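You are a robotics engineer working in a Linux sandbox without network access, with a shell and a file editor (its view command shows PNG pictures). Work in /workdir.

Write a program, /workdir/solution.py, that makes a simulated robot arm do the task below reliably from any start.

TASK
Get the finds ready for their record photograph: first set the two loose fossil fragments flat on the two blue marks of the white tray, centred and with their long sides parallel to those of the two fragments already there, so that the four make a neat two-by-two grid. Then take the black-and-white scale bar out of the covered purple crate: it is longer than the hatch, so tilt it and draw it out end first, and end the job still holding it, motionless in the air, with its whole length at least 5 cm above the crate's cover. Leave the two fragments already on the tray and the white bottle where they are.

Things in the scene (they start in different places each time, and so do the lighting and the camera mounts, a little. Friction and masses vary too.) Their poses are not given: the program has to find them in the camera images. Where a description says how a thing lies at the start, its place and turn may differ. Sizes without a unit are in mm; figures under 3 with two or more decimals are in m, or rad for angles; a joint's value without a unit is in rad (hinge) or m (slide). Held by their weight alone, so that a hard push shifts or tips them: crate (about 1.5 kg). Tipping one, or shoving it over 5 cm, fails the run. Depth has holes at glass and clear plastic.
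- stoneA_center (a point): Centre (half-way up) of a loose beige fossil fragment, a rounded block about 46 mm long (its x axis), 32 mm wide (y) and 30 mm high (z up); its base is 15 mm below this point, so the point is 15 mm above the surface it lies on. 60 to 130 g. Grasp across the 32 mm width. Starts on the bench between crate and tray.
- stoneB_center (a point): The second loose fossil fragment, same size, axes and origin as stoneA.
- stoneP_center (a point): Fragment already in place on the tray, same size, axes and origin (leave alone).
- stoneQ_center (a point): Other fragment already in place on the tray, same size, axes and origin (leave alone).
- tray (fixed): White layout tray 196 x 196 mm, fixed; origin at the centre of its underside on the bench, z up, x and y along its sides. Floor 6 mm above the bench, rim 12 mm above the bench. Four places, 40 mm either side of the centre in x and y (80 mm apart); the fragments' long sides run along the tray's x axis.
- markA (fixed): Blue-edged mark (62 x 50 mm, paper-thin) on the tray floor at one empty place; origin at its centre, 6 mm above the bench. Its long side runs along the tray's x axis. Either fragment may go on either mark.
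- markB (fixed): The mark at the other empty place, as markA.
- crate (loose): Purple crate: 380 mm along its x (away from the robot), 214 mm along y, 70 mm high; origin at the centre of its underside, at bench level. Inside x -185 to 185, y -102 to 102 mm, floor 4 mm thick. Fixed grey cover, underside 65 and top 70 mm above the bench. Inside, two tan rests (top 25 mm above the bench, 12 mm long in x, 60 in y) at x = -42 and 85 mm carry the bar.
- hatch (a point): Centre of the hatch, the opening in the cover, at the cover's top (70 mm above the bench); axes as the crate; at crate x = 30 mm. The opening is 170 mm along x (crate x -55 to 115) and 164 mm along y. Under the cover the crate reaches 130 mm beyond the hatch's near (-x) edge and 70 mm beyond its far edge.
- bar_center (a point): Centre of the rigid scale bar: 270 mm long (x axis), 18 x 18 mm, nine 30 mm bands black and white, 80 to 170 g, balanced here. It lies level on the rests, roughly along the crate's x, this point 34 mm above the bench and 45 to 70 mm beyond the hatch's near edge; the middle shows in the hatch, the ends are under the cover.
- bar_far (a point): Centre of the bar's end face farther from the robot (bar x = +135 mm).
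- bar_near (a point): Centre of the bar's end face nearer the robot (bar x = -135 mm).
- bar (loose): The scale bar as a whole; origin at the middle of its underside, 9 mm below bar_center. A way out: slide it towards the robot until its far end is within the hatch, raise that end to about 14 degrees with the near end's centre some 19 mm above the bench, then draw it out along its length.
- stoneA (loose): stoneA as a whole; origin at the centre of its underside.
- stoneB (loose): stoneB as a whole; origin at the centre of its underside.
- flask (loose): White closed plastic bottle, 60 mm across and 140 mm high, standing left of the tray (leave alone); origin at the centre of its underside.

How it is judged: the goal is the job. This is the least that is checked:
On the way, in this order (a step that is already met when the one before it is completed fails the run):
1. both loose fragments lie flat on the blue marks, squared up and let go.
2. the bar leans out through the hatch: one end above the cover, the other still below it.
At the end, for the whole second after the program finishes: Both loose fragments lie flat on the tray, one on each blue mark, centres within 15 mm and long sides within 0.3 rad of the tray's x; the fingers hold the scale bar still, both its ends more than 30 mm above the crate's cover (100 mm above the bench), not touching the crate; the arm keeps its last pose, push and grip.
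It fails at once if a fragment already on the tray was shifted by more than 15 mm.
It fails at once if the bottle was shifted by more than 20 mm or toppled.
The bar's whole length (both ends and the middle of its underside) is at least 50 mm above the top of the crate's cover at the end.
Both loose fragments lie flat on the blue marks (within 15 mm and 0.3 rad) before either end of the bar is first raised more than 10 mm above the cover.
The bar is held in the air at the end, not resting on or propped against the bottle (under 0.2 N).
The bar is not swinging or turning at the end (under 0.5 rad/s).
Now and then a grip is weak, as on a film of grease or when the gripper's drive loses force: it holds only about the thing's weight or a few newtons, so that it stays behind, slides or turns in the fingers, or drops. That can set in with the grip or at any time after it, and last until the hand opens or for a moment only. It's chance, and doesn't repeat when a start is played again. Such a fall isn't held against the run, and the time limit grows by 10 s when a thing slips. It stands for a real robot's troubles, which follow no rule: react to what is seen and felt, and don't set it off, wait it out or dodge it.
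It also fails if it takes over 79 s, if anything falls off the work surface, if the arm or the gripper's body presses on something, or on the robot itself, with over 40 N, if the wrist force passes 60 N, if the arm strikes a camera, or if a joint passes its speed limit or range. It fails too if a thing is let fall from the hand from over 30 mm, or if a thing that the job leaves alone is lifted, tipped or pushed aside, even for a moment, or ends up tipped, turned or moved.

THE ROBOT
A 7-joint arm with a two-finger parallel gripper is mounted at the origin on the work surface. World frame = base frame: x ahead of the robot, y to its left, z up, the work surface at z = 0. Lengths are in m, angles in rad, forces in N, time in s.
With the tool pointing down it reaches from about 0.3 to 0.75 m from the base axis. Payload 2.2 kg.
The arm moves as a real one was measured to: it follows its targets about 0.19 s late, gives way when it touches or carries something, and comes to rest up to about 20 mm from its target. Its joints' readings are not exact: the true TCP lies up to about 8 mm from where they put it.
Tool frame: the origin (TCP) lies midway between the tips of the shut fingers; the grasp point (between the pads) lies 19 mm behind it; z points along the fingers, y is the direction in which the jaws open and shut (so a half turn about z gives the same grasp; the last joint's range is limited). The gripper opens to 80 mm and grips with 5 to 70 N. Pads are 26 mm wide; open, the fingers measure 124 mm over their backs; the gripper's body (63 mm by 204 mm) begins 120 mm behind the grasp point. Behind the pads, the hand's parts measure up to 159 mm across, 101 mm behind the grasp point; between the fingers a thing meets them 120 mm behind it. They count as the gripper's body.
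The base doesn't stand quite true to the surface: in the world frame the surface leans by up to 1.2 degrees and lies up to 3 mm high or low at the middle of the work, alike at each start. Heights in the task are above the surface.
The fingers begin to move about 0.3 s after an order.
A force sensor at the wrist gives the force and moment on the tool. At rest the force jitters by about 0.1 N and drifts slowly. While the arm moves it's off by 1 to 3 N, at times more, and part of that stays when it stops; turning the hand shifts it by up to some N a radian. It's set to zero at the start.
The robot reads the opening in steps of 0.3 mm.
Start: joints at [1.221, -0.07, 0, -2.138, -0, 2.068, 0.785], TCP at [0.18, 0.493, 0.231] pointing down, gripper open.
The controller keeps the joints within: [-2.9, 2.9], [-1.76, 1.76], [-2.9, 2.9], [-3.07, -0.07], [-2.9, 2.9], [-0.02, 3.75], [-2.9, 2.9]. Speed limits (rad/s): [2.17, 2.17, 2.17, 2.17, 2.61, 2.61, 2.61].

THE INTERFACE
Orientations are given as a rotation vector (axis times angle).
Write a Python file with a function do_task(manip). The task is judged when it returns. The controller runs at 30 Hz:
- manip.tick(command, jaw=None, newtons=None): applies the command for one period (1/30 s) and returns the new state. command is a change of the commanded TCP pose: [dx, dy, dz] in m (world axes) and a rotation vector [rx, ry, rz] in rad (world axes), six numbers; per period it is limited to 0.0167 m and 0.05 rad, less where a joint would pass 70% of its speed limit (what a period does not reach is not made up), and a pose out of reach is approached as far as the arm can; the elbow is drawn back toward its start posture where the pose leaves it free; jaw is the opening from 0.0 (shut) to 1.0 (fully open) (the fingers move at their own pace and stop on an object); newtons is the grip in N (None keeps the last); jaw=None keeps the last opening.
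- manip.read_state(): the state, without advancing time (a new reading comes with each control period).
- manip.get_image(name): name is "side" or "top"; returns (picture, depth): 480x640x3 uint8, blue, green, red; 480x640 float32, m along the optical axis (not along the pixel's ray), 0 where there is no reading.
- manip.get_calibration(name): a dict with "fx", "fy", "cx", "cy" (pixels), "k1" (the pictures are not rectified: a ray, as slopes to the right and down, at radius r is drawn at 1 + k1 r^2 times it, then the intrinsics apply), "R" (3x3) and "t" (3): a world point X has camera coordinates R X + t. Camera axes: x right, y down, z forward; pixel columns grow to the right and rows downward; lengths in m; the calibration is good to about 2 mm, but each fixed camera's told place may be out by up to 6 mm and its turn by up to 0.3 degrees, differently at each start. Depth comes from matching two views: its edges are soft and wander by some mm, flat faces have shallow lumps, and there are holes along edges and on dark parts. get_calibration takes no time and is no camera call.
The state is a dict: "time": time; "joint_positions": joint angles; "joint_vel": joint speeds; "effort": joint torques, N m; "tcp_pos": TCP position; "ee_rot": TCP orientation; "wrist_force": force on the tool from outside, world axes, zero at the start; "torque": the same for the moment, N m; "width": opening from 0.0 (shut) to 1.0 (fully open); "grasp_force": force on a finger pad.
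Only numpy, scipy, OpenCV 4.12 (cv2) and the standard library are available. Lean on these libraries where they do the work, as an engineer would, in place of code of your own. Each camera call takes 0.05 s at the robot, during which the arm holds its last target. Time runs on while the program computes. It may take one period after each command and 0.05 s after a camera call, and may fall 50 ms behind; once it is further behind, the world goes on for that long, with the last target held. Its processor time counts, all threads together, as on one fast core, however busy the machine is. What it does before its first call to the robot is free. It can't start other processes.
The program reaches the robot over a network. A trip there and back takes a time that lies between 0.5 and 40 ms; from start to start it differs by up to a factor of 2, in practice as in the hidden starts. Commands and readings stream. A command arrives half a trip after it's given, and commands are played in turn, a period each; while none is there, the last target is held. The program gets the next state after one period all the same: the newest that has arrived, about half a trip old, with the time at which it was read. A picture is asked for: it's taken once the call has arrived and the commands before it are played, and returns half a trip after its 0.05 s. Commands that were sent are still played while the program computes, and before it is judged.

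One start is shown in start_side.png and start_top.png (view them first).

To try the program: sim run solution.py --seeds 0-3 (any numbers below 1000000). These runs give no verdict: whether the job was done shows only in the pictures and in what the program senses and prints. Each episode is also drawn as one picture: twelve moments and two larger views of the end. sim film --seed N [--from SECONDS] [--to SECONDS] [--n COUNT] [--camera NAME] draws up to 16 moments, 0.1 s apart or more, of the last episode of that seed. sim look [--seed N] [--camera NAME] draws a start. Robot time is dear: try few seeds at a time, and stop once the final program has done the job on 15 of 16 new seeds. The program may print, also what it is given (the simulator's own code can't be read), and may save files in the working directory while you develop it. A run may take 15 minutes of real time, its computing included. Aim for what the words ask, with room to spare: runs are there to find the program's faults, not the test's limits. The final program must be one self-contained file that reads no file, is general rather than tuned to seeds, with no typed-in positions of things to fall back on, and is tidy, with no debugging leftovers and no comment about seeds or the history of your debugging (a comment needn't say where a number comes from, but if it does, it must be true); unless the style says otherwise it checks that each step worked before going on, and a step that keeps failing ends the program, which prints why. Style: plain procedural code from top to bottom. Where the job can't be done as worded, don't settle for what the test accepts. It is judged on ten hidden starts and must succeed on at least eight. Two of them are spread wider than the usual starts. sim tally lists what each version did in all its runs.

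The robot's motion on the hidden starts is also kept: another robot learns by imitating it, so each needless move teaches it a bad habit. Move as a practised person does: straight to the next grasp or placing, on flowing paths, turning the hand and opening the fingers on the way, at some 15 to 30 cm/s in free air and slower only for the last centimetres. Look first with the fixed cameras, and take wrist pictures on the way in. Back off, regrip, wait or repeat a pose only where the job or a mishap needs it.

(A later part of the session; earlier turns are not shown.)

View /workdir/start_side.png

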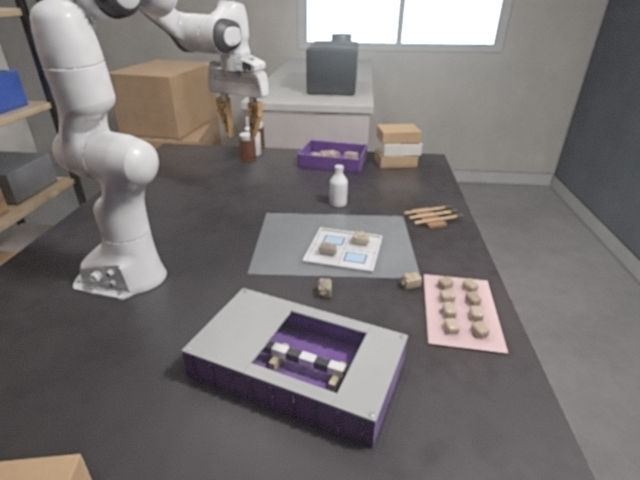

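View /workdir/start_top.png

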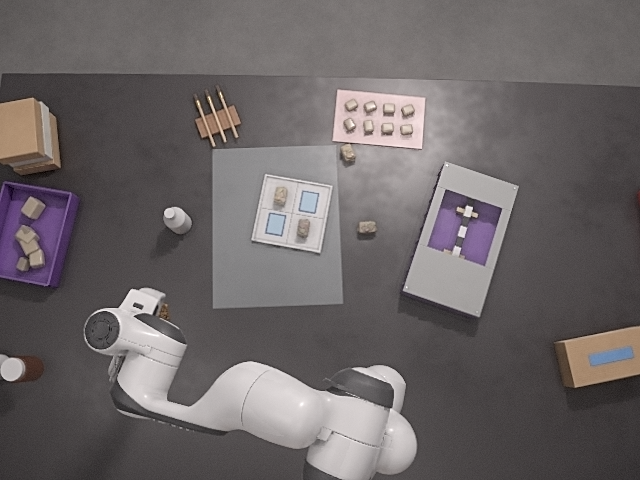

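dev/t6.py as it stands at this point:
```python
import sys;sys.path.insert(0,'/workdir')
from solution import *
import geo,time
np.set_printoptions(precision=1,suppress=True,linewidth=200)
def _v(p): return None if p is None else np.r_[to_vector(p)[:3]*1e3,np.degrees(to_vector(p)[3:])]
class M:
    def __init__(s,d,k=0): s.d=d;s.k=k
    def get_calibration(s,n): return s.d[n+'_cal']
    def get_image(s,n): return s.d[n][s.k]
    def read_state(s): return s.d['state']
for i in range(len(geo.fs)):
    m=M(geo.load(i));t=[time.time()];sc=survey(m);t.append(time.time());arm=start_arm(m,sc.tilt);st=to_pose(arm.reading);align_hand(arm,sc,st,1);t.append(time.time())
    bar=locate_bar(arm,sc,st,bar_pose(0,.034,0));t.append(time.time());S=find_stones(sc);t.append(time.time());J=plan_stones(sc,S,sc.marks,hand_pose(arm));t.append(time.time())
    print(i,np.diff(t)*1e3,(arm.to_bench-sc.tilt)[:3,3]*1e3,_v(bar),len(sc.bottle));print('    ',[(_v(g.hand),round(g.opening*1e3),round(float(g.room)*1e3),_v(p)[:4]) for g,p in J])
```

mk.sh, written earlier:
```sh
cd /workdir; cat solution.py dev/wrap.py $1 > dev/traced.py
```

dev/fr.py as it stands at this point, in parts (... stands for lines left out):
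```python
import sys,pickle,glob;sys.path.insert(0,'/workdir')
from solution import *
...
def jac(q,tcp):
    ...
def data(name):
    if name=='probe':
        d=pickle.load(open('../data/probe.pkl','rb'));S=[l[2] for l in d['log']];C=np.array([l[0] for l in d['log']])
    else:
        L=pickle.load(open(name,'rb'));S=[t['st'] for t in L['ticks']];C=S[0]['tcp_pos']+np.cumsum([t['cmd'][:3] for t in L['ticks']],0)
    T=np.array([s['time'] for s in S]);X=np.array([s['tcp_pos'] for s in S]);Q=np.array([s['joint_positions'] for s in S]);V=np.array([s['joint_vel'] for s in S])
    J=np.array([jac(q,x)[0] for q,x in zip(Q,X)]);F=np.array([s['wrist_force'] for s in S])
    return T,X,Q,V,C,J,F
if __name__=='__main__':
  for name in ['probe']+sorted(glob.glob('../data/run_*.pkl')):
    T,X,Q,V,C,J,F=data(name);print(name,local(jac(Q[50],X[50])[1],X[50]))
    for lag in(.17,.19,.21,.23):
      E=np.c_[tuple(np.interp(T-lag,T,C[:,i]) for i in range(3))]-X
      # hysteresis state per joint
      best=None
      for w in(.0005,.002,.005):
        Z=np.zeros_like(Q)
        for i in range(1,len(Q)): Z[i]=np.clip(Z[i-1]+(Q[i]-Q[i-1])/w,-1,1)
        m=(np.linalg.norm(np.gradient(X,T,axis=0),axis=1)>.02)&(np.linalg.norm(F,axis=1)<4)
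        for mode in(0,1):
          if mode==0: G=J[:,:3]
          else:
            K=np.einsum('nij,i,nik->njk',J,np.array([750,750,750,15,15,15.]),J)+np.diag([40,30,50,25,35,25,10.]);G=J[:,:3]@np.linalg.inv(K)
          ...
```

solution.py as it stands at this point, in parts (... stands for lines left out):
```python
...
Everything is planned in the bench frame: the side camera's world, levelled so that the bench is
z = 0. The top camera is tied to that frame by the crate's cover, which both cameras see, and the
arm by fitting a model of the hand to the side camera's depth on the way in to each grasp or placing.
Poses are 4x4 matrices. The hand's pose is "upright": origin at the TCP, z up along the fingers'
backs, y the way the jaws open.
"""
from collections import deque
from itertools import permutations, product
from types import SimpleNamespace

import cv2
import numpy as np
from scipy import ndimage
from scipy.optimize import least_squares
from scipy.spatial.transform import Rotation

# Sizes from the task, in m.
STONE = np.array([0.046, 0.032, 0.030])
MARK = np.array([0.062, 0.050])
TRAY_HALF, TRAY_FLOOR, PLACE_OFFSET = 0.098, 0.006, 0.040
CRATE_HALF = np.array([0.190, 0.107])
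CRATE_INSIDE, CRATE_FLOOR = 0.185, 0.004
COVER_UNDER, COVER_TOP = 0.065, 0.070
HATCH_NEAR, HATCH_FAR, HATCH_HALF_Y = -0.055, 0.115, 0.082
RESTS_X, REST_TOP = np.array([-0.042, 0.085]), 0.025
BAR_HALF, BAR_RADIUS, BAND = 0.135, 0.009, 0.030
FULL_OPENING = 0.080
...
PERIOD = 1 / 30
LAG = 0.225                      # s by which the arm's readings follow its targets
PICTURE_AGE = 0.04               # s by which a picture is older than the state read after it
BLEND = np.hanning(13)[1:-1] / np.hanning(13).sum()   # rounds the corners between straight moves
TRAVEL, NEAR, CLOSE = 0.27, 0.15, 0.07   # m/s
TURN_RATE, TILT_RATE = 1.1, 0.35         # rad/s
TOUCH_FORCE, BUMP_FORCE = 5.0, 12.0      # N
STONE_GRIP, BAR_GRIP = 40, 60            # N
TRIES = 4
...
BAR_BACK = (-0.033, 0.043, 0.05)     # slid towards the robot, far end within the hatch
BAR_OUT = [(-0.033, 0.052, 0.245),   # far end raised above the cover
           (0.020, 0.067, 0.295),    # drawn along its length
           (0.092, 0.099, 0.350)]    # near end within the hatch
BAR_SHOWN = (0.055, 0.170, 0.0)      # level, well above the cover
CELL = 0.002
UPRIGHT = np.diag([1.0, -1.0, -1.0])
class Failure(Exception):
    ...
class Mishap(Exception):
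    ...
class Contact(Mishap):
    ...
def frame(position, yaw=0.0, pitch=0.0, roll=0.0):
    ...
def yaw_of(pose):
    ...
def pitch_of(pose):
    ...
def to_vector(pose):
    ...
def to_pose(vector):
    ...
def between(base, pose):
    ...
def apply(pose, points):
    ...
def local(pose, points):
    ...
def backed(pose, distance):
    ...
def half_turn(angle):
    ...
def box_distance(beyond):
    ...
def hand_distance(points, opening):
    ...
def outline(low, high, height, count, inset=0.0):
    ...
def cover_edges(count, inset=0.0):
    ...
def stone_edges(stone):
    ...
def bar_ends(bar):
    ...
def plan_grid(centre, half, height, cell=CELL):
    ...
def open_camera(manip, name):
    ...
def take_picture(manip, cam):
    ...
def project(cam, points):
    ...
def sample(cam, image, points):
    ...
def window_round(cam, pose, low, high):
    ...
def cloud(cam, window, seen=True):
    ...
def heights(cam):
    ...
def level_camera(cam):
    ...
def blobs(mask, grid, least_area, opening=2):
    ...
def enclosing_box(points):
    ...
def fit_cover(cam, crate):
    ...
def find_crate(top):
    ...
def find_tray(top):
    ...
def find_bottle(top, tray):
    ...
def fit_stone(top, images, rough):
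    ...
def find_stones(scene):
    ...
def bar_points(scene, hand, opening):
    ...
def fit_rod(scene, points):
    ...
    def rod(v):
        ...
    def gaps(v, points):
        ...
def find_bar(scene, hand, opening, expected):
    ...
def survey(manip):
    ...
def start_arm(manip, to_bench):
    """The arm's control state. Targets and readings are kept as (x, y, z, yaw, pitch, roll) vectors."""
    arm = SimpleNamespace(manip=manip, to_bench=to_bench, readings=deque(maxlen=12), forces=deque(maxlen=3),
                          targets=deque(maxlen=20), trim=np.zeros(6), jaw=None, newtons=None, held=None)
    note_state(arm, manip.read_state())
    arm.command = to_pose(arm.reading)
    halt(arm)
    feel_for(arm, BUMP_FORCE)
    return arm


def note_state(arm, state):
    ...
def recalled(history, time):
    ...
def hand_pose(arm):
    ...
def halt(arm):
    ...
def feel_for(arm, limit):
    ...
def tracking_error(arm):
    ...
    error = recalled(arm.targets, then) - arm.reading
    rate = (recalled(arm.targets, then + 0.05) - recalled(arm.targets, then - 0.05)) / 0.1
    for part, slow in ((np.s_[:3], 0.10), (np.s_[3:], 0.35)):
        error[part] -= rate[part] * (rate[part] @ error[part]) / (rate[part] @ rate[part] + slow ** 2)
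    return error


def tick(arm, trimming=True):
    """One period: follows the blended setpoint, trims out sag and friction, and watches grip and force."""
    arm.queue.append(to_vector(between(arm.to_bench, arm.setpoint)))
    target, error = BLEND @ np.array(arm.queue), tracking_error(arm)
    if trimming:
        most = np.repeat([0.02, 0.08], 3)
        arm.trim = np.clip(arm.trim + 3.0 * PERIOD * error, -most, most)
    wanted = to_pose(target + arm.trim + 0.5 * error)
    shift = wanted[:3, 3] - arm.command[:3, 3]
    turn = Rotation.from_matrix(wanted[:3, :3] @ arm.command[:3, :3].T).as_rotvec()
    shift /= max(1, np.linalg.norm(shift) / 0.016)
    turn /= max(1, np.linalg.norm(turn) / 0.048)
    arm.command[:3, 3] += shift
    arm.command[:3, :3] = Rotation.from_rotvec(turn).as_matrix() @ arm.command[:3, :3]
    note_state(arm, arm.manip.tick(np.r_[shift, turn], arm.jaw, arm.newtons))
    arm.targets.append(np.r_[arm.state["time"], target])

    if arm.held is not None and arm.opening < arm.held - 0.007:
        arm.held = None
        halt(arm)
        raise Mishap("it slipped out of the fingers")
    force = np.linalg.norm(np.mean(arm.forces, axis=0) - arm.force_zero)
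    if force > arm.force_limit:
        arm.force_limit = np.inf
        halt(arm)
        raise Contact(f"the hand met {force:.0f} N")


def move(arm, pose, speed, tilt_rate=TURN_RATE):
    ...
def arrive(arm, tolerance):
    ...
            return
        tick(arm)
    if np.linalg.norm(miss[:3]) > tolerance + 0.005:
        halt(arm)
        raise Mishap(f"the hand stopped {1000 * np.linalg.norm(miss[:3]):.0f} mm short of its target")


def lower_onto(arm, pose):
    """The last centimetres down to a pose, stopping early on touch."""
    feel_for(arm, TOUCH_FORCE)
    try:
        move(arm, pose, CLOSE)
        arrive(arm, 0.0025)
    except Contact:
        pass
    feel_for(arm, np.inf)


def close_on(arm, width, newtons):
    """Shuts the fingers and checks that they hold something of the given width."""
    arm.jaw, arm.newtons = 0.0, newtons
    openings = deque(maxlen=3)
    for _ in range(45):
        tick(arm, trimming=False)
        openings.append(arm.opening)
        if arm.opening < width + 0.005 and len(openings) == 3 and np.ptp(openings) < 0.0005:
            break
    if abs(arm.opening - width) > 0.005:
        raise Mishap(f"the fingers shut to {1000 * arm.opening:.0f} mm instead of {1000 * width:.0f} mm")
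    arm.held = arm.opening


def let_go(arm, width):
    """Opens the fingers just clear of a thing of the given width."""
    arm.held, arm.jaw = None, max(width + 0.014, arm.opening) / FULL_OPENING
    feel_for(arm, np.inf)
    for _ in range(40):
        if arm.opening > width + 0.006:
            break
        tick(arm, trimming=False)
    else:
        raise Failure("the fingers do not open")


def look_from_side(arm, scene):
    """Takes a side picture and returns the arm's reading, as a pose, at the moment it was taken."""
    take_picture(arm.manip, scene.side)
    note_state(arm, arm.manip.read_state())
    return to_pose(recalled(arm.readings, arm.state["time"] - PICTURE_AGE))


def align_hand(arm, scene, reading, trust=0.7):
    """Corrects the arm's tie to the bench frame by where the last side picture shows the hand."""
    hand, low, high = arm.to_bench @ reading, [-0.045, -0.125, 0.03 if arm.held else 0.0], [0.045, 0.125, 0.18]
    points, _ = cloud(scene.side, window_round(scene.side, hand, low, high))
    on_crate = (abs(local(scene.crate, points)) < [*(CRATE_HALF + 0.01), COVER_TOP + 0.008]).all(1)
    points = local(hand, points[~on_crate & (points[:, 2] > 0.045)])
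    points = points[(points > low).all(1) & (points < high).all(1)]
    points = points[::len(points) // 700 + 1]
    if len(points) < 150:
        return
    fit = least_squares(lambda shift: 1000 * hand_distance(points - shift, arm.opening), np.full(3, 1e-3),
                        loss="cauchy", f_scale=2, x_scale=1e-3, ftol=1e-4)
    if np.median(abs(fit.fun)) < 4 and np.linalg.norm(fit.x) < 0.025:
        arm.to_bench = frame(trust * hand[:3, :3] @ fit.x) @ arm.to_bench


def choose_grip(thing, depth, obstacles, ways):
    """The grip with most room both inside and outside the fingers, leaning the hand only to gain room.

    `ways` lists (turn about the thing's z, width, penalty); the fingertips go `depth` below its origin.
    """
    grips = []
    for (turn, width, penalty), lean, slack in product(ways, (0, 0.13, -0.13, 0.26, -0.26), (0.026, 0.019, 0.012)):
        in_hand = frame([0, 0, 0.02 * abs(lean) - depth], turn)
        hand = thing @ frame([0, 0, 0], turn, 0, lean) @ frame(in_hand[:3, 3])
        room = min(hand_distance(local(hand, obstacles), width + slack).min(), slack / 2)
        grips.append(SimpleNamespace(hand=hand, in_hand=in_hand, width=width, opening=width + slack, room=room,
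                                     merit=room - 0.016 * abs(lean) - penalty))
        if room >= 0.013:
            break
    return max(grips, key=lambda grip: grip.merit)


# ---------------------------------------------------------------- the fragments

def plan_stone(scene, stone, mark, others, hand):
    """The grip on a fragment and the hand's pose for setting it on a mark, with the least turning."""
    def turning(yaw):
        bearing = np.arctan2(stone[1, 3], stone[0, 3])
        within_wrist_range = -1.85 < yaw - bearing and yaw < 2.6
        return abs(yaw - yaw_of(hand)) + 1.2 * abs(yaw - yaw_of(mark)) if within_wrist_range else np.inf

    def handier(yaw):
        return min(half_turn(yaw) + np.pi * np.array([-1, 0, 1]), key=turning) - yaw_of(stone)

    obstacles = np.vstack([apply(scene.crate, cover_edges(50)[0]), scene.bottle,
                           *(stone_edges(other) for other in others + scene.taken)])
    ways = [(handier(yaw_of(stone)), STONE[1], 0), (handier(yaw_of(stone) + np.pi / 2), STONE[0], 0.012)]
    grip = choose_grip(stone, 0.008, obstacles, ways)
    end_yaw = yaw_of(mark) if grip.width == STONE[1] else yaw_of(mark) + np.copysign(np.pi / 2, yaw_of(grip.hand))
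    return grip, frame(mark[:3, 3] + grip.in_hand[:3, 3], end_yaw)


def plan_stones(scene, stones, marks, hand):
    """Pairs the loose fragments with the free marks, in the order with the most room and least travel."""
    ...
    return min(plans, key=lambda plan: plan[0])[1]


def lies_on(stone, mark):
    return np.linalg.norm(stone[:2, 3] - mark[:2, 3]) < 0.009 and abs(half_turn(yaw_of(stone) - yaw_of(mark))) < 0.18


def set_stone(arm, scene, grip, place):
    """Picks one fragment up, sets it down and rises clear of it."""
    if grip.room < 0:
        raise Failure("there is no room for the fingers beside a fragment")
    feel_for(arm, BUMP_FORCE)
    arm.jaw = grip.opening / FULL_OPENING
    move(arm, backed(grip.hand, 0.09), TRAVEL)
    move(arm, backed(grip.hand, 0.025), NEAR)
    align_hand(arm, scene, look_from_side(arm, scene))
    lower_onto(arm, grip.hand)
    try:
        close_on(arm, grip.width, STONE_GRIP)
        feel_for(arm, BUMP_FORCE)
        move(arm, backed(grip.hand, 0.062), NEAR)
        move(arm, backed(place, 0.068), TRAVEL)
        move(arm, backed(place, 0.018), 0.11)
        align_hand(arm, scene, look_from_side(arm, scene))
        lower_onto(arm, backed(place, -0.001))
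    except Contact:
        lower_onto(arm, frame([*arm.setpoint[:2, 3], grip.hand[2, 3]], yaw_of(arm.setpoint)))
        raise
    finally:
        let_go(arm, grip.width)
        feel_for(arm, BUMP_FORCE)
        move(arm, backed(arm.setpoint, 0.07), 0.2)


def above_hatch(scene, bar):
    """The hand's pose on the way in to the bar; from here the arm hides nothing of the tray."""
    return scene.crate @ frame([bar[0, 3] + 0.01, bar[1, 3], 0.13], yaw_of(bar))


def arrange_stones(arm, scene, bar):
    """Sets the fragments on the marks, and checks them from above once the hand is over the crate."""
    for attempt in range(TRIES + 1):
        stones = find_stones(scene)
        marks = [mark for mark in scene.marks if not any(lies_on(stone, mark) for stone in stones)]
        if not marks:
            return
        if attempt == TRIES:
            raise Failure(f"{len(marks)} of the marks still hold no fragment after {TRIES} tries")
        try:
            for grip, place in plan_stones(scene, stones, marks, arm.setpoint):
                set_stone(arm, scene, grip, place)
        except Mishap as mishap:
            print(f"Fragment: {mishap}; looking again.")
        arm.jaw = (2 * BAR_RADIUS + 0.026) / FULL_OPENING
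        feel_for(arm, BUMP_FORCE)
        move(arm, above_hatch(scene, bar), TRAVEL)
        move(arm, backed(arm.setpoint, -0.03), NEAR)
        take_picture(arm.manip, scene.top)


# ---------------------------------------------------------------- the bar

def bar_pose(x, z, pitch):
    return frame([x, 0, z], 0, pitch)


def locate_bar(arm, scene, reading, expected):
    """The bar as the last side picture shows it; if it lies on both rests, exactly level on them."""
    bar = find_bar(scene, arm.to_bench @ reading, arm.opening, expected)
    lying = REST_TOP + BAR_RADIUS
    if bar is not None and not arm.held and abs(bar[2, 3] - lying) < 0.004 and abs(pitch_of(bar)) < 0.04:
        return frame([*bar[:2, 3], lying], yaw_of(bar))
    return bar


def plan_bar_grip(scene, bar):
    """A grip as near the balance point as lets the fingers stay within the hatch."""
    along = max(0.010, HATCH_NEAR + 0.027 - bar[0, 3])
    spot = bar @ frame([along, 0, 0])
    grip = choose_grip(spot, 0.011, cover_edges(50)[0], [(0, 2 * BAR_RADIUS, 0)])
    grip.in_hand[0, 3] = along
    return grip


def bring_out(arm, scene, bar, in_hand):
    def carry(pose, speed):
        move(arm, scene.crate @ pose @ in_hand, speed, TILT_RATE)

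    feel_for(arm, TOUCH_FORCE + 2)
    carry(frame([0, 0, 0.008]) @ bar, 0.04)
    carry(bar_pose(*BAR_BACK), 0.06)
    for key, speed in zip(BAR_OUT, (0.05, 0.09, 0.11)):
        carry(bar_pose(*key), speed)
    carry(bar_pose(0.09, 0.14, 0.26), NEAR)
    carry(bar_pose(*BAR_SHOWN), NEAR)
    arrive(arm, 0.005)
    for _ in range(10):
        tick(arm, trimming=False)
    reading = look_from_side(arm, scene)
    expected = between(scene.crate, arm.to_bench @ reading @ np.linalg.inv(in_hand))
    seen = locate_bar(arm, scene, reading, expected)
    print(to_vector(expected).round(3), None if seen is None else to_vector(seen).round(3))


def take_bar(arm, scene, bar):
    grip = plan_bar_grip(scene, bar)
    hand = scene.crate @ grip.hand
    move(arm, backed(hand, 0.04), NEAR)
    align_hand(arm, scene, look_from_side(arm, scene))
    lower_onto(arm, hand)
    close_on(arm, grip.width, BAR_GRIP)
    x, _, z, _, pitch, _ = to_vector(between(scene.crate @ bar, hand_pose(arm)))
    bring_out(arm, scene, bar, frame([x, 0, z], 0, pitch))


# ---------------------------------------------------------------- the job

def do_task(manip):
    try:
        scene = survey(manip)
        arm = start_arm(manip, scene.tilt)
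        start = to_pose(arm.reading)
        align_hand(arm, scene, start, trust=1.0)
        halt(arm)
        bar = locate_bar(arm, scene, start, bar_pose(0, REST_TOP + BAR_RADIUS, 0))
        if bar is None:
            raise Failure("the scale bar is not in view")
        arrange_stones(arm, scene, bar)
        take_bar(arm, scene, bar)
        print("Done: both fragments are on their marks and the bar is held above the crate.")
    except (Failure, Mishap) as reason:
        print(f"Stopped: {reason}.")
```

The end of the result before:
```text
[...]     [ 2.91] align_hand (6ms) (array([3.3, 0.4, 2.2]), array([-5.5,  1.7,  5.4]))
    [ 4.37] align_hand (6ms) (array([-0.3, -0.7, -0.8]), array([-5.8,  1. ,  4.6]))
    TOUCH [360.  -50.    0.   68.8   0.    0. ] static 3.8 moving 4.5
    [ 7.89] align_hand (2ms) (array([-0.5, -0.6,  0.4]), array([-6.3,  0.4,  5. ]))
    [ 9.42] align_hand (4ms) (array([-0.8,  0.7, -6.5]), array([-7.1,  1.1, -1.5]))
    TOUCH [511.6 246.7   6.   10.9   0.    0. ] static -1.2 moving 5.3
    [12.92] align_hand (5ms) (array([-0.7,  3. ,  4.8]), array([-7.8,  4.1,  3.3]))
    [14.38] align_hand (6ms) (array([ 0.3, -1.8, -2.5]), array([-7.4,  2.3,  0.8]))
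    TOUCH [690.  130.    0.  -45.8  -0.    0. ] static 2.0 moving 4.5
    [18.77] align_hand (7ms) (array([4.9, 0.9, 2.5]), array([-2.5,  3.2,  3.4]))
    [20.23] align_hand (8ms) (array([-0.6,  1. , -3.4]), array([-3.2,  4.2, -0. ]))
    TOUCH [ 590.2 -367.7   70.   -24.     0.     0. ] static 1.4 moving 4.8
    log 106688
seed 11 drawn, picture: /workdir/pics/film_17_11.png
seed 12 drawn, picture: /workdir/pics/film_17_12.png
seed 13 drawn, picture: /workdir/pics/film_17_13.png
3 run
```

```bash
cd /workdir/dev; cat > fr2.py <<'E'
from fr import *
D=[]
for name in sorted(glob.glob('../data/run_*.pkl')):
    T,X,Q,V,C,J,F=data(name);L=pickle.load(open(name,'rb'))['ticks']
    R=Rotation.from_rotvec([t['st']['ee_rot'] for t in L]);r=R[0];RC=[]
    for t in L: r=Rotation.from_rotvec(t['cmd'][3:])*r;RC.append(r)
    RC=Rotation.concatenate(RC)
    from scipy.spatial.transform import Slerp
    Tu=T+np.arange(len(T))*1e-7
    def err(lag,Tu=Tu,T=T,C=C,X=X,R=R,sl=Slerp(Tu,RC)): return np.c_[np.c_[tuple(np.interp(T-lag,T,C[:,i]) for i in range(3))]-X,(sl(np.clip(T-lag,Tu[0],Tu[-1]))*R.inv()).as_rotvec()]
    Z=np.zeros_like(Q)
    for i in range(1,len(Q)): Z[i]=np.clip(Z[i-1]+(Q[i]-Q[i-1])/.002,-1,1)
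    sp=np.linalg.norm(np.gradient(X,Tu,axis=0),axis=1);m=(sp>.015)&(ndimage.maximum_filter1d(sp,13)<.16)&(ndimage.maximum_filter1d(np.linalg.norm(F,axis=1),9)<3.5)
    D.append((err,J,Z,m));print(name,m.sum())
W=np.array([1,1,1,.15,.15,.15])*1e3
def res(p,use):
    out=[]
    for k,(err,J,Z,m) in enumerate(D):
        K=np.einsum('nij,i,nik->njk',J,np.array([750,750,750,15,15,15.])*np.repeat(p[8:10],3),J)+np.diag([40,30,50,25,35,25,10.])
        e=err(p[7])-use*np.einsum('nij,nj->ni',J,np.linalg.solve(K,(Z*p[:7])[...,None])[...,0])
        e=e[m];out.append((e-e.mean(0))*W)
    return np.vstack(out)
p0=np.r_[np.ones(7),.22,1,1]
print(res(p0,0).std(0))
p=least_squares(lambda p:res(p,1).ravel(),p0,loss='soft_l1').x;print(p,res(p,1).std(0))
p=least_squares(lambda p:res(np.r_[p,1,1],1).ravel(),p0[:8],loss='soft_l1').x;print(p,res(np.r_[p,1,1],1).std(0))
E
python3 fr2.py
```

```text
../data/run_106688.pkl 149
../data/run_118430.pkl 135
../data/run_91346.pkl 99
[3.62 3.57 4.48 1.92 0.87 2.58]
[0.76 1.37 1.27 0.89 0.86 1.17 0.51 0.24 0.7  1.12] [2.   2.21 3.08 1.24 0.95 0.92]
[0.9  1.7  1.38 0.94 0.83 1.41 0.47 0.25] [2.02 2.34 2.92 1.19 1.16 0.93]
```

```bash
cd /workdir; python3 - <<'E'
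s=open('solution.py').read()
def rep(a,b):
    global s
    assert s.count(a)==1,(a,s.count(a));s=s.replace(a,b)
def between(a,b,new):
    global s
    i=s.index(a);j=s.index(b,i) if b else len(s);s=s[:i]+new+s[j:]
between('# Motion.','CELL =','''# The arm: link offsets (a, d, twist in quarter turns), and its give and friction as fitted to test moves.
LINKS = [(0, 0.333, 0), (0, 0, -1), (0, 0.316, 1), (0.0825, 0, 1), (-0.0825, 0.384, -1), (0, 0, 1), (0.088, 0, 1)]
TOOL_STIFFNESS, JOINT_STIFFNESS = np.diag([750] * 3 + [15] * 3), np.diag([40, 30, 50, 25, 35, 25, 10])
JOINT_FRICTION = np.array([0.8, 1.6, 1.0, 1.3, 0.8, 1.2, 0.4])   # N m
PERIOD = 1 / 30
LAG = 0.225           # s by which the arm's readings follow its targets
PICTURE_AGE = 0.055   # s by which a picture is older than the state read after it
TIP_BIAS = 0.002      # m by which the fingertips touch before the fitted hand model says

# Motion.
BLEND = np.hanning(13)[1:-1] / np.hanning(13).sum()   # rounds the corners between straight moves
TRAVEL, NEAR, CLOSE = 0.27, 0.15, 0.07   # m/s
TURN_RATE, TILT_RATE = 1.1, 0.35         # rad/s
TOUCH_FORCE, BUMP_FORCE = 5.0, 14.0      # N
STONE_GRIP, BAR_GRIP = 40, 60            # N
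TRIES = 4

# The way out, as (x, z, pitch) of the bar's centre in the crate's frame, each with its speed.
SLIDE_BACK = [((-0.033, 0.043, 0.05), 0.06),   # towards the robot until the far end is within the hatch
              ((-0.033, 0.047, 0.15), 0.05)]
DRAW_OUT = [((-0.033, 0.052, 0.245), 0.05),    # far end raised above the cover
            ((0.020, 0.066, 0.295), 0.08),     # along its length
            ((0.092, 0.098, 0.350), 0.11)]     # until the near end is within the hatch
BAR_SHOWN = (0.055, 0.170, 0.0)                # level, well above the cover
BAR_CLEARANCE = 0.050

''')
rep("targets=deque(maxlen=20), trim=np.zeros(6), jaw=None, newtons=None, held=None)","targets=deque(maxlen=20), trim=np.zeros(6), sliding=np.zeros(7),\n                          jaw=None, newtons=None, held=None)")
rep('''def tick(arm, trimming=True):
    """One period: follows the blended setpoint, trims out sag and friction, and watches grip and force."""
''','''def friction_lead(arm, step):
    """How far the command must lead the target to overcome the joints' friction, given the target's step."""
    link, columns = np.eye(4), []
    for (a, d, twist), angle in zip(LINKS, arm.state["joint_positions"]):
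        link = link @ frame([a, 0, 0], roll=twist * np.pi / 2) @ frame([0, 0, d], angle)
        columns.append(np.r_[np.cross(link[:3, 2], arm.state["tcp_pos"] - link[:3, 3]), link[:3, 2]])
    jacobian = np.array(columns).T
    heading = frame([0, 0, 0], arm.reading[3])[:3, :3]
    to_twist = block_diag(np.eye(3), heading[:, ::-1] * [1, -1, 1])
    arm.sliding = np.clip(arm.sliding + np.linalg.pinv(jacobian) @ to_twist @ step / 0.003, -1, 1)
    stiffness = jacobian.T @ TOOL_STIFFNESS @ jacobian + JOINT_STIFFNESS
    return to_twist.T @ jacobian @ np.linalg.solve(stiffness, JOINT_FRICTION * arm.sliding)


def tick(arm, trimming=True):
    """One period: follows the blended setpoint, trims out what the arm gives, and watches grip and force."""
''')
rep("from scipy.optimize","from scipy.linalg import block_diag\nfrom scipy.optimize")
rep("arm.trim + 3.0 * PERIOD","arm.trim + 2.5 * PERIOD")
rep("to_pose(target + arm.trim + 0.5 * error)","to_pose(target + friction_lead(arm, target - arm.targets[-1][1:]) + arm.trim + 0.5 * error)")
between('def lower_onto','def close_on','''def lower_onto(arm, pose):
    """The last centimetres down to a pose, stopping on touch; returns how far short the hand stopped."""
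    for speed in (CLOSE, CLOSE / 2):
        feel_for(arm, TOUCH_FORCE)
        with suppress(Contact):
            move(arm, pose, speed)
            arrive(arm, 0.0025)
        short = hand_pose(arm)[2, 3] - pose[2, 3]
        if short < 0.008:   # a touch any higher may be the sensor's noise, so it is felt for again
            break
    feel_for(arm, np.inf)
    return short


''')
rep("from itertools","from contextlib import suppress\nfrom itertools")
between('def let_go','def look_from_side','''def let_go(arm, width, clear_height):
    """Opens the fingers just clear of a thing of the given width and draws them up to a height."""
    arm.held, arm.jaw = None, max(width + 0.014, arm.opening) / FULL_OPENING
    feel_for(arm, np.inf)
    for _ in range(40):
        if arm.opening > width + 0.004:
            break
        tick(arm, trimming=False)
    else:
        raise Failure("the fingers do not open")
    move(arm, backed(arm.setpoint, max(0, clear_height - arm.setpoint[2, 3])), 0.2)


''')
rep("def align_hand(arm, scene, reading, trust=0.7):","def align_hand(arm, scene, reading, trust=(0.9, 0.9, 0.65)):")
rep("arm.to_bench = frame(trust * hand[:3, :3] @ fit.x) @ arm.to_bench","arm.to_bench = frame(hand[:3, :3] @ (fit.x - [0, 0, TIP_BIAS]) * trust) @ arm.to_bench")
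between('def choose_grip','# ---------------------------------------------------------------- the fragments','''def choose_grip(thing, depth, obstacles, ways):
    """The grip with most room both inside and outside the fingers, leaning the hand only to gain room.

    `ways` lists (turn about the thing's z, width, penalty); the fingertips go `depth` below its origin.
    """
    grips = []
    leans = (0, 0.07, -0.07, 0.14, -0.14, 0.21, -0.21, 0.28, -0.28)
    for (turn, width, penalty), lean, margin in product(ways, leans, (0.013, 0.010, 0.007)):
        reach = depth - 0.012 * abs(lean)
        hand = backed(thing @ frame([0, 0, 0], turn, 0, lean), -reach)
        opening = width + 2 * margin
        room = min(hand_distance(local(hand, obstacles), opening).min(), margin)
        grips.append(SimpleNamespace(hand=hand, reach=reach, width=width, opening=opening, room=room,
                                     merit=min(room, 0.007) + room / 4 - 0.025 * abs(lean) - penalty))
        if room >= 0.013:
            break
    return max(grips, key=lambda grip: grip.merit)


def take_hold(arm, scene, grip, newtons, approach):
    """Comes in along the fingers from `approach` away, aligning on the way, and shuts them."""
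    if grip.room < 0:
        raise Failure("there is no room for the fingers beside the thing to be gripped")
    feel_for(arm, BUMP_FORCE)
    arm.jaw = grip.opening / FULL_OPENING
    move(arm, backed(grip.hand, approach), TRAVEL)
    move(arm, backed(grip.hand, 0.028), NEAR)
    align_hand(arm, scene, look_from_side(arm, scene))
    if lower_onto(arm, grip.hand) > 0.012:
        raise Mishap("the fingers came down on something")
    close_on(arm, grip.width, newtons)


''')
rep("choose_grip(stone, 0.008,","choose_grip(stone, 0.007,")
rep("return grip, frame(mark[:3, 3] + grip.in_hand[:3, 3], end_yaw)","return grip, frame(mark[:3, 3] - [0, 0, grip.reach], end_yaw)")
rep("STONE[0], 0.012)]","STONE[0], 0.010)]")
between('def set_stone',None,'''def set_stone(arm, scene, grip, place):
    """Picks one fragment up, sets it down and rises clear of it."""
    take_hold(arm, scene, grip, STONE_GRIP, approach=0.085)
    feel_for(arm, BUMP_FORCE)
    move(arm, backed(grip.hand, 0.058), NEAR)
    move(arm, backed(place, 0.058), TRAVEL)
    move(arm, backed(place, 0.012), 0.10)
    align_hand(arm, scene, look_from_side(arm, scene))
    lower_onto(arm, backed(place, -0.001))
    let_go(arm, grip.width, clear_height=0.085)


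def arrange_stones(arm, scene, bar):
    """Sets the fragments on the marks; checks them on the way in to the bar, when the arm does not hide them."""
    for attempt in range(TRIES + 1):
        stones = find_stones(scene)
        marks = [mark for mark in scene.marks if not any(lies_on(stone, mark) for stone in stones)]
        if not marks:
            return
        if attempt == TRIES:
            raise Failure(f"{len(marks)} of the marks still hold no fragment after {TRIES} tries")
        jobs = plan_stones(scene, stones, marks, arm.setpoint)
        lookout = scene.crate @ frame([bar[0, 3] + 0.01, bar[1, 3], 0.13], yaw_of(bar))
        aside = len(jobs) < len(marks)
        for grip, place in jobs:
            try:
                set_stone(arm, scene, grip, place)
            except Mishap as mishap:
                print(f"Fragment: {mishap}; looking again.")
                if arm.held:
                    lower_onto(arm, frame([*arm.setpoint[:2, 3], 0.006], yaw_of(arm.setpoint)))
                let_go(arm, grip.width, clear_height=0.095)
                aside = True
                break
        if aside:   # a fragment may lie close to the crate, under the forearm
            lookout[1, 3] -= 0.05 * (attempt + 1)
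        arm.jaw = (2 * BAR_RADIUS + 0.026) / FULL_OPENING
        feel_for(arm, BUMP_FORCE)
        move(arm, lookout, TRAVEL)
        move(arm, backed(lookout, -0.03), NEAR)
        if aside:
            arrive(arm, 0.02)
        take_picture(arm.manip, scene.top)


# ---------------------------------------------------------------- the bar (its poses are in the crate's frame)

def bar_pose(x, z, pitch):
    return frame([x, 0, z], 0, pitch)


def is_shut_in(bar):
    return bar_ends(bar)[:, 2].max() < COVER_TOP and (abs(bar[:2, 3]) < CRATE_HALF).all()


def locate_bar(arm, scene, reading, expected):
    """Where the bar lies in the last side picture; if that is on both rests, exactly level on them."""
    bar, lying = find_bar(scene, arm.to_bench @ reading, arm.opening, expected), REST_TOP + BAR_RADIUS
    if bar is not None and abs(bar[2, 3] - lying) < 0.004 and abs(pitch_of(bar)) < 0.04:
        return frame([*bar[:2, 3], lying], yaw_of(bar))
    return bar


def grip_bar(arm, scene, bar):
    """Grips the bar as near its balance point as the hatch allows; returns the hand's pose in the bar's frame."""
    along = max(0.010, -0.020 - bar[0, 3]) if is_shut_in(bar) else 0.0
    depth = 0.011 if is_shut_in(bar) and bar[2, 3] > REST_TOP else 0.006
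    obstacles = apply(scene.crate, cover_edges(50)[0])
    grip = choose_grip(scene.crate @ bar @ frame([along, 0, 0]), depth, obstacles, [(0, 2 * BAR_RADIUS, 0)])
    take_hold(arm, scene, grip, BAR_GRIP, approach=0.077)
    x, _, z, _, pitch, _ = to_vector(between(scene.crate @ bar, hand_pose(arm)))
    return frame([x, 0, z], 0, pitch)


def check_bar(arm, scene, in_hand):
    """Checks in a side picture that the bar has not shifted in the fingers; returns where it is seen."""
    hand = arm.to_bench @ look_from_side(arm, scene)
    expected = between(scene.crate, hand @ np.linalg.inv(in_hand))
    bar = find_bar(scene, hand, arm.opening, expected)
    if bar is None:
        raise Mishap("it is not to be seen in the fingers")
    x, _, z, _, pitch, _ = to_vector(between(expected, bar))
    if abs(x) > 0.008 or abs(z) > 0.008 or abs(pitch) > 0.06:
        raise Mishap("it shifted in the fingers")
    return bar


def bring_out(arm, scene, bar, in_hand):
    """Takes the gripped bar from where it lies to the pose in which it is shown."""
    def carry(pose, speed):
        move(arm, scene.crate @ pose @ in_hand, speed, TILT_RATE)
        return pose

    feel_for(arm, TOUCH_FORCE + 3)
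    shut_in = is_shut_in(bar)
    bar = carry(backed(bar, 0.008), 0.04)
    if shut_in:
        for key, speed in SLIDE_BACK:
            carry(bar_pose(*key), speed)
        check_bar(arm, scene, in_hand)
        for key, speed in DRAW_OUT:
            bar = carry(bar_pose(*key), speed)
    else:
        # It leans out of the hatch or lies in the open: draw its low end out from under the cover, if need be.
        x, y, z = min(bar_ends(bar), key=lambda end: end[2])
        if z < COVER_TOP and abs(x) < CRATE_HALF[0] and abs(y) < CRATE_HALF[1]:
            to_draw = np.clip(x, HATCH_NEAR + 0.02, HATCH_FAR - 0.02) - x
            bar = carry(bar @ frame([to_draw / bar[0, 0], 0, 0]), 0.09)
    rise = max(0, COVER_TOP + 0.03 - bar_ends(bar)[:, 2].min())
    carry(frame(bar[:3, 3] + [0, 0, rise], yaw_of(bar), 0.75 * pitch_of(bar)), NEAR)
    carry(bar_pose(*BAR_SHOWN), NEAR)
    arrive(arm, 0.006)
    for _ in range(8):
        tick(arm, trimming=False)
    if bar_ends(check_bar(arm, scene, in_hand))[:, 2].min() - BAR_RADIUS < COVER_TOP + BAR_CLEARANCE + 0.01:
        raise Mishap("it hangs too low")
    if arm.state["grasp_force"] < BAR_GRIP / 3:
        raise Mishap("the grip has lost its force")


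def find_bar_again(arm, scene):
    """After a mishap: lowers the bar onto what is beneath it if it is still held, lets go and looks."""
    halt(arm)
    hand = between(scene.crate, arm.setpoint)
    if arm.held:
        support = COVER_TOP if hand[2, 3] > COVER_TOP + 0.03 else REST_TOP
        lower_onto(arm, frame([0, 0, min(0, support - hand[2, 3] - 0.002)]) @ arm.setpoint)
    let_go(arm, 2 * BAR_RADIUS, clear_height=0.135)
    arrive(arm, 0.02)
    for _ in range(TRIES):
        reading = look_from_side(arm, scene)
        scene.crate = fit_cover(scene.side, scene.crate)
        bar = locate_bar(arm, scene, reading, hand)
        if bar is not None:
            return bar
        move(arm, frame([-0.04, 0, 0.03]) @ arm.setpoint, NEAR)
        arrive(arm, 0.01)
    raise Failure("the scale bar is not to be seen after it slipped")


def take_out_bar(arm, scene, bar):
    for _ in range(TRIES):
        try:
            bring_out(arm, scene, bar, grip_bar(arm, scene, bar))
            return
        except Mishap as mishap:
            print(f"Scale bar: {mishap}; looking again.")
            bar = find_bar_again(arm, scene)
    raise Failure(f"the scale bar is still not out after {TRIES} tries")


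# ---------------------------------------------------------------- the job

def do_task(manip):
    try:
        scene = survey(manip)
        arm = start_arm(manip, scene.tilt)
        start = to_pose(arm.reading)
        align_hand(arm, scene, start, trust=1.0)
        halt(arm)
        bar = locate_bar(arm, scene, start, bar_pose(0, REST_TOP + BAR_RADIUS, 0))
        if bar is None:
            raise Failure("the scale bar is not in view")
        arrange_stones(arm, scene, bar)
        take_out_bar(arm, scene, bar)
        print("Done: both fragments are on their marks and the bar is held above the crate.")
    except (Failure, Mishap) as reason:
        print(f"Stopped: {reason}.")
''')
open('solution.py','w').write(s)
E
cd dev; python3 t6.py | sed -n 5,6p; cd ..; sh dev/mk.sh; sim run dev/traced.py --seeds 11-14 | grep -v -e survey -e start_arm
```

```text
2 [49.8  9.7 10.9 43.2 17.1] [-5.   0.3  5.3] [-6.1  5.1 34.  -2.2 -0.   0. ] 41
     [(array([395.3, 176.3,   8. ,  64.3,   0. ,   0. ]), 58, 13, array([622.1, 239.5,  14. ,   0.5])), (array([581.3, -49.8,   9.7,   7.4,   0. ,  -8. ]), 46, 7, array([543. , 158.9,  15.7,   0.5]))]
seed 11: ran (30.25 s, 0.26 s of it while the program computed)
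  peaks (forces smoothed over 0.04 s; joint_speed as a share of its limit): {'wrist_N': 9.94, 'joint_speed': 0.45}
  printed:
    [ 0.00] align_hand (4ms) (array([-5.9,  0. ,  4.4]), array([-5.9,  0. ,  3.1]))
    [ 0.00] find_bar (12ms) (array([-5.9,  5.5, 33.3, -2.1,  0.4,  0. ]), 'exp', array([ 0.,  0., 34.,  0.,  0.,  0.]))
    [ 0.00] find_stones (43ms) [(array([395.3, 176.2,  64.3]), array([-147.7,   18.8,   63.7])), (array([581.2, -49.2,   7.5]), array([  36.1, -208.4,    6.9]))]
    [ 0.00] plan_stones (16ms) [(array([395.3, 176.2,   8. ,  64.3,   0. ,   0. ]), 58, 13), (array([581.3, -49.9,   9.7,   7.5,  -0. ,  -8. ]), 46, 7)]
    [ 2.17] align_hand (5ms) (array([ 2.4,  1.1, -0.5]), array([-3.5,  1.1,  2.7]))
    [ 3.02] lower_onto (50ms) (array([-0.7,  0.1,  1.9,  0.1, -0.3, -0.2]), array([ 0.4, -0.1, -0.2]))
    [ 3.75] close_on (47ms) (29.8, 40.0)
    Fragment: it slipped out of the fingers; looking again.
    [ 7.52] find_stones (57ms) [(array([581.3, -48.9,   7.4]), array([  36.2, -208.2,    6.8])), (array([397.9, 174.9,  59.9]), array([-145.1,   17.4,   59.3]))]
    [ 7.52] plan_stones (16ms) [(array([581.4, -49.7,   9.7,   7.4,   0. ,  -8. ]), 52, 7), (array([397.9, 174.9,   8. ,  59.9,   0. ,   0. ]), 58, 13)]
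    [ 8.91] align_hand (3ms) (array([ 2.2,  1.7, -2.3]), array([-1.3,  2.8,  0.3]))
    [ 9.82] lower_onto (50ms) (array([-1.7, -1. ,  0.9,  0. , -0.1,  0.1]), array([-0.3,  0.1, -0.4]))
    [10.49] close_on (39ms) (29.5, 39.3)
    [12.43] align_hand (3ms) (array([-2.4,  1.5, -3.4]), array([-3.7,  4.3, -3.1]))
    [13.10] lower_onto (45ms) (array([-1.1, -1.6,  1.4, -0.1, -0.1, -0.4]), array([-0.4, -0.4, -0.2]))
    [15.20] align_hand (6ms) (array([ 0.2, -2.2,  2.8]), array([-3.4,  2. , -0.2]))
    [16.15] lower_onto (56ms) (array([-2.2,  0.7, -0. , -0.2,  0. ,  0.1]), array([ 0.2, -0.2, -0.1]))
    [16.88] close_on (46ms) (29.5, 39.5)
    [18.68] align_hand (3ms) (array([ 1.3, -0.6,  0. ]), array([-2.2,  1.4, -0.2]))
    [20.09] lower_onto (86ms) (array([ 0.2,  0.2,  3.3,  0.1,  0.3, -0. ]), array([-1.1,  0.2,  5.2]))
    [22.46] find_stones (48ms) [(array([545.4, 158.8,   1. ]), array([ 2.3, -0.1,  0.5])), (array([628.9, 239.7,   2.4]), array([6.8, 0.3, 1.8]))]
    [22.91] align_hand (3ms) (array([ 1.9,  1.1, -1.3]), array([-0.3,  2.6, -1.5]))
    [23.76] lower_onto (51ms) (array([-0. ,  0.2,  2.3,  0.1,  0. , -0.1]), array([-0.3,  0.6,  0.3]))
    [24.52] close_on (49ms) (14.0, 60.0)
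    [25.43] find_bar (11ms) (array([-26.6,  -2. ,  41.8,   0.3,   3.1,   0. ]), 'exp', array([-27.5,  -1.7,  42.6,  -0.5,   2.4,  -0.3]))
    [28.80] find_bar (13ms) (array([ 59.9,   0.5, 165.6,   0.4,   0.4,   0. ]), 'exp', array([ 58.4,  -1. , 167.3,  -0.1,   0.1,   0. ]))
    Done: both fragments are on their marks and the bar is held above the crate.
    log 91346
seed 12: ran (49.45 s, 0.37 s of it while the program computed)
  peaks (forces smoothed over 0.04 s; joint_speed as a share of its limit): {'wrist_N': 8.51, 'joint_speed': 0.32}
  printed:
    [ 0.00] align_hand (6ms) (array([-15.9,   2.7,   4. ]), array([-15.9,   2.7,   5.1]))
    [ 0.00] find_bar (12ms) (array([-1.1, -1.9, 32.8, -2.3, -0.3,  0. ]), 'exp', array([ 0.,  0., 34.,  0.,  0.,  0.]))
    [ 0.00] find_stones (44ms) [(array([549.5,  84.2, -25. ]), array([  75.1, -376. ,  -26. ])), (array([680.1, -17.7,  26.8]), array([ 203.9, -480.2,   25.7]))]
    [ 0.00] plan_stones (4ms) [(array([549.5,  84.2,   8. , -25. ,   0. ,   0. ]), 58, 13), (array([680.1, -17.7,   8. ,  26.8,   0. ,   0. ]), 58, 13)]
    [ 2.82] align_hand (7ms) (array([ 6. ,  1. , -2.4]), array([-9.9,  3.7,  2.7]))
    [ 3.70] lower_onto (48ms) (array([ 0.6, -1.1,  1.9, -0.4,  0.1, -0. ]), array([ 0.2, -0.2,  0.3]))
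    [ 4.43] close_on (43ms) (29.8, 40.0)
    Fragment: it slipped out of the fingers; looking again.
    [ 8.17] find_stones (55ms) [(array([549.6,  84.1, -23.2]), array([  75.2, -376. ,  -24.2])), (array([680.6, -16.9,  26.1]), array([ 204.4, -479.4,   25.1]))]
    [ 8.17] plan_stones (4ms) [(array([680.6, -16.9,   8. ,  26.1,   0. ,   0. ]), 58, 13), (array([549.6,  84.1,   8. , -23.2,   0. ,   0. ]), 58, 13)]
    [10.01] align_hand (8ms) (array([ 2.1,  5.3, -2.9]), array([-7.9,  9.1, -0.2]))
    [11.06] lower_onto (63ms) (array([-0.8, -2.1, -0.8,  0. ,  0.1, -0. ]), array([-0.1,  0.3,  0.1]))
    [11.79] close_on (46ms) (29.2, 40.0)
    [14.59] align_hand (3ms) (array([-4.1, -1.4,  0.9]), array([-11.9,   7.7,   0.7]))
    [15.28] lower_onto (47ms) (array([ 0.2, -3.2,  0.8, -0.9, -0. , -0.5]), array([-5.8, -7.2, 14.4]))
    [17.88] align_hand (7ms) (array([ 1.3, -3.7, -0.1]), array([-10.6,   4. ,   0.6]))
    [18.73] lower_onto (49ms) (array([ 0.3, -1.7,  1.7,  0.2, -0. , -0.1]), array([-0.3,  0.7,  0.6]))
    [19.46] close_on (51ms) (29.5, 39.9)
    [21.82] align_hand (5ms) (array([-5. ,  0.6, -1.6]), array([-15.6,   4.6,  -1. ]))
    [22.51] lower_onto (37ms) (array([-0.3, -1.2,  0.4, -0.7, -0.2, -0.3]), array([-0.2,  0.1, -1.6]))
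    [26.34] find_stones (46ms) [(array([399.2, 455.2,  -3.2]), array([11.4, -2.3, -4.2])), (array([478.2, 451. ,   2.9]), array([10.5, -7.9,  1.9]))]
    [26.34] plan_stones (28ms) [(array([478.2, 451. ,  14. ,   2.9,   0. ,   0. ]), 52, 9), (array([399.2, 455.2,  14. ,  -3.2,   0. ,   0. ]), 58, 12)]
    [29.60] align_hand (6ms) (array([0.5, 1.7, 1.2]), array([-15.1,   6.4,   0.2]))
    [30.45] lower_onto (47ms) (array([-0.2,  1.2,  1.2, -0.2,  0.3, -0.1]), array([-0.9,  0.6, -0.4]))
    [31.15] close_on (37ms) (29.2, 39.9)
    [32.05] align_hand (4ms) (array([-3.2, -0.7, -1.5]), array([-18.3,   5.7,  -1.3]))
    [32.77] lower_onto (51ms) (array([ 1. , -1.8,  0. ,  0.1, -0.2, -0.4]), array([-0.9,  0.4, -1.3]))
    [34.23] align_hand (6ms) (array([ 0.9, -0.1,  2. ]), array([-17.4,   5.5,   0.7]))
    [35.35] lower_onto (69ms) (array([-1.6, -1.7, -0.2,  0.1,  0.1,  0.1]), array([-0.8, -0.1,  0.2]))
    [36.12] close_on (52ms) (28.9, 40.0)
    [37.05] align_hand (2ms) (array([ 4.2, -1.6, -1.1]), array([-13.3,   4. ,  -0.4]))
    [37.70] lower_onto (44ms) (array([ 0.2, -0.2,  2.1, -0.1, -0. , -0. ]), array([-1. ,  0.2, -0.8]))
    [41.53] find_stones (47ms) [(array([467.7, 455.7,  -0.1]), array([ 0.1, -3. , -1.2])), (array([379.9, 456.7,   0.9]), array([-7.9, -0.4, -0.2]))]
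    [41.98] align_hand (9ms) (array([8.9, 3. , 0.1]), array([-4.4,  7. , -0.2]))
    [42.83] lower_onto (56ms) (array([-0.2,  0.9,  2.1,  0.1,  0.2,  0.1]), array([0.1, 0.2, 0.1]))
    [43.60] close_on (50ms) (14.0, 60.0)
    [44.57] find_bar (12ms) (array([-26.6,  -0.4,  41.7,  -1. ,   2.6,  -0. ]), 'exp', array([-27.1,  -0.7,  42.5,  -1.3,   2.6,  -0.2]))
    [47.95] find_bar (17ms) (array([ 59.2,   0.9, 166.2,   0.4,   0.2,   0. ]), 'exp', array([ 58.1,  -1. , 167.8,  -0.1,   0.1,  -0. ]))
    Done: both fragments are on their marks and the bar is held above the crate.
    log 118430
seed 13: ran (33.97 s, 0.23 s of it while the program computed)
  peaks (forces smoothed over 0.04 s; joint_speed as a share of its limit): {'wrist_N': 7.71, 'joint_speed': 0.55}
  printed:
    [ 0.00] align_hand (8ms) (array([-8.8,  1.3,  0.9]), array([-8.8,  1.3,  1.2]))
    [ 0.00] find_bar (12ms) (array([-9.1,  5.9, 32.9, -2.1,  0.2, -0. ]), 'exp', array([ 0.,  0., 34.,  0.,  0.,  0.]))
    [ 0.00] find_stones (40ms) [(array([545.7,  85.5,  68.4]), array([   2.9, -164.7,   57.4])), (array([470.9, 123.5,  60.1]), array([ -63.3, -113.2,   49.2]))]
    [ 0.00] plan_stones (4ms) [(array([470.9, 123.5,   8. ,  60.1,   0. ,   0. ]), 58, 13), (array([545.7,  85.5,   8. ,  68.4,   0. ,   0. ]), 58, 13)]
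    [ 2.48] align_hand (6ms) (array([ 2.3, -0.6, -0.9]), array([-6.5,  0.7,  0.2]))
    [ 3.57] lower_onto (59ms) (array([-0.6, -0.5, -1.9,  0.2, -0.1, -0.1]), array([0.5, 0.2, 0.1]))
    [ 4.30] close_on (36ms) (29.8, 40.0)
    [ 5.93] align_hand (9ms) (array([-1.2, -0.1,  1.2]), array([-7.7,  0.7,  1.5]))
    [ 6.83] lower_onto (50ms) (array([-2.2, -0.8, -0.3, -0.2,  0.1,  0.1]), array([ 0.3,  0.3, -0.4]))
    [ 8.93] align_hand (5ms) (array([ 0.9,  0.9, -0. ]), array([-6.8,  1.5,  1.4]))
    [ 9.85] lower_onto (49ms) (array([-2.4, -0.2,  0.2, -0.1, -0.2, -0.1]), array([0.4, 0.3, 0.1]))
    [10.58] close_on (39ms) (30.3, 39.2)
    [12.35] align_hand (4ms) (array([-0.5,  0.4, -1.2]), array([-7.3,  1.9,  0.3]))
    [13.22] lower_onto (51ms) (array([-0.1, -2.4, -0.2, -0.5,  0.2, -0.3]), array([ 0.3, -0.5,  0.7]))
    [16.42] find_stones (51ms) [(array([592.2, 264.3,   9. ]), array([ 2.3,  2. , -1.9])), (array([508.3, 247.8,  12.6]), array([-3.1,  1.7,  1.7]))]
    [16.93] align_hand (7ms) (array([ 2.8,  1.4, -0.6]), array([-4.5,  3.3, -0.4]))
    [17.79] lower_onto (50ms) (array([ 0. , -0.4,  1.6,  0. , -0. , -0.1]), array([ 0.8, -0.2, -0.6]))
    [18.56] close_on (49ms) (15.5, 59.9)
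    [19.39] find_bar (19ms) (None, 'exp', array([-25.9,   1.3,  43. ,  -1.4,   2.8,   0.2]))
    Scale bar: it is not to be seen in the fingers; looking again.
    [20.08] lower_onto (38ms) (array([ 0.9,  2. , -0.3,  0.5,  0.1,  0. ]), array([ 0.6,  0.3, -1. ]))
    [21.42] find_bar (19ms) (array([-25.2,   1.7,  33.5,  -1.1,  -0.2,   0. ]), 'exp', array([-16.9,   0.4,  30.3,  -1.2,   3.6,   0.1]))
    [21.98] align_hand (8ms) (array([ 0.4, -0. ,  1.3]), array([-4.1,  3.2,  0.9]))
    [22.88] lower_onto (50ms) (array([-1.9, -0.4,  0.7,  0.2,  0. , -0. ]), array([ 1.4,  0. , -0.1]))
    [23.64] close_on (44ms) (15.5, 60.0)
    [24.24] find_bar (20ms) (None, 'exp', array([-21.9,  -0.6,  41. ,  -0.7,   2.3,   0.1]))
    Scale bar: it is not to be seen in the fingers; looking again.
    [24.88] lower_onto (37ms) (array([0.6, 0.5, 2.1, 0.5, 0.8, 0.2]), array([ 1. , -0.1, -0.6]))
    [26.21] find_bar (20ms) (array([-17.7,   0.6,  34. ,  -0.2,   0.1,   0. ]), 'exp', array([-11.4,  -1.2,  30.1,  -0.6,   3.3,   0.1]))
    [26.77] align_hand (7ms) (array([ 0.5, -0.1, -0.8]), array([-3.6,  3.1,  0.1]))
    [27.66] lower_onto (54ms) (array([-1.8,  0.9,  1.3, -0.2,  0. , -0.1]), array([ 1. ,  0.1, -0.5]))
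    [28.43] close_on (47ms) (15.5, 60.0)
    [29.12] find_bar (19ms) (array([-22.6,  -4.7,  40.5,   1.1,   3.2,   0. ]), 'exp', array([-20.5,  -5. ,  41.9,   0.2,   2.5,   0.4]))
    [32.48] find_bar (19ms) (array([ 56.7,   1.8, 167. ,   0.6,  -0.3,   0. ]), 'exp', array([ 58.2,  -0.1, 168.3,  -0. ,   0. ,  -0. ]))
    Done: both fragments are on their marks and the bar is held above the crate.
    log 106688
seed 14: ran (26.05 s, 0.28 s of it while the program computed)
  peaks (forces smoothed over 0.04 s; joint_speed as a share of its limit): {'wrist_N': 8.96, 'joint_speed': 0.57}
  printed:
    [ 0.00] align_hand (7ms) (array([-10.2,   0.6,  -3.3]), array([-10.2,   0.6,  -1.3]))
    [ 0.00] find_bar (13ms) (array([ 5.8,  2.1, 34.4,  1.2,  0. ,  0. ]), 'exp', array([ 0.,  0., 34.,  0.,  0.,  0.]))
    [ 0.00] find_stones (44ms) [(array([468.7,  76.5,  87.1]), array([-122.9, -170.6,  101.8])), (array([544.4,  -5.2,  64.7]), array([ -28.9, -230.4,   79.4]))]
    [ 0.00] plan_stones (4ms) [(array([468.7,  76.5,   8. ,  87.1,   0. ,   0. ]), 58, 13), (array([544.4,  -5.2,   8. ,  64.7,   0. ,   0. ]), 58, 13)]
    [ 2.63] align_hand (9ms) (array([ 2.8, -0.4,  2.3]), array([-7.4,  0.2,  1.1]))
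    [ 3.76] lower_onto (70ms) (array([-0.3, -0.1, -2.4,  0.3, -0.1, -0. ]), array([ 0.2, -0. ,  0.1]))
    [ 4.49] close_on (41ms) (29.8, 40.0)
    [ 6.96] align_hand (5ms) (array([-1.2,  2.4, -2.9]), array([-8.7,  2.7, -1.8]))
    [ 7.68] lower_onto (41ms) (array([ 0.7, -1.8,  0. , -0.9, -0.2,  0.4]), array([ 0.1,  0. , -1.3]))
    [10.15] align_hand (5ms) (array([ 1.7, -1.2,  2.1]), array([-6.9,  1.4,  0.3]))
    [11.31] lower_onto (76ms) (array([-0.9,  1.7, -0.4,  0.1, -0.1, -0.3]), array([ 0.3, -0.1,  0.2]))
    [12.04] close_on (44ms) (29.8, 39.7)
    [14.18] align_hand (3ms) (array([-0.6, -0. ,  0.3]), array([-7.5,  1.4,  0.6]))
    [15.24] lower_onto (68ms) (array([ 1. , -1. ,  2.5, -0.4,  0.3,  0.1]), array([-0.2, -1. ,  4.4]))
    [17.94] find_stones (49ms) [(array([635.9, 209.9, -18. ]), array([ 4.9,  0.9, -3.3])), (array([648.4, 291.6, -12.4]), array([-3.8,  3. ,  2.3]))]
    [18.46] align_hand (4ms) (array([ 4.5,  1.1, -1.1]), array([-3. ,  2.5, -0.5]))
    [19.35] lower_onto (52ms) (array([-0.5,  1. ,  1.2,  0.2, -0. , -0. ]), array([-0.3, -0.2, -0.5]))
    [20.12] close_on (49ms) (15.5, 60.0)
    [21.18] find_bar (13ms) (array([-29.1,  -0.9,  43.1,   1.1,   2.1,   0. ]), 'exp', array([-29.4,  -1.6,  42.5,   0.3,   2.6,  -0.4]))
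    [24.54] find_bar (12ms) (array([ 60. ,   0.7, 166.8,   0.5,   0.4,  -0. ]), 'exp', array([ 58.1,  -1. , 168.3,  -0.2,   0. ,   0.1]))
    Done: both fragments are on their marks and the bar is held above the crate.
    log 81877
seed 11 drawn, picture: /workdir/pics/film_21_11.png
seed 12 drawn, picture: /workdir/pics/film_21_12.png
seed 13 drawn, picture: /workdir/pics/film_21_13.png
seed 14 drawn, picture: /workdir/pics/film_21_14.png
4 run
```

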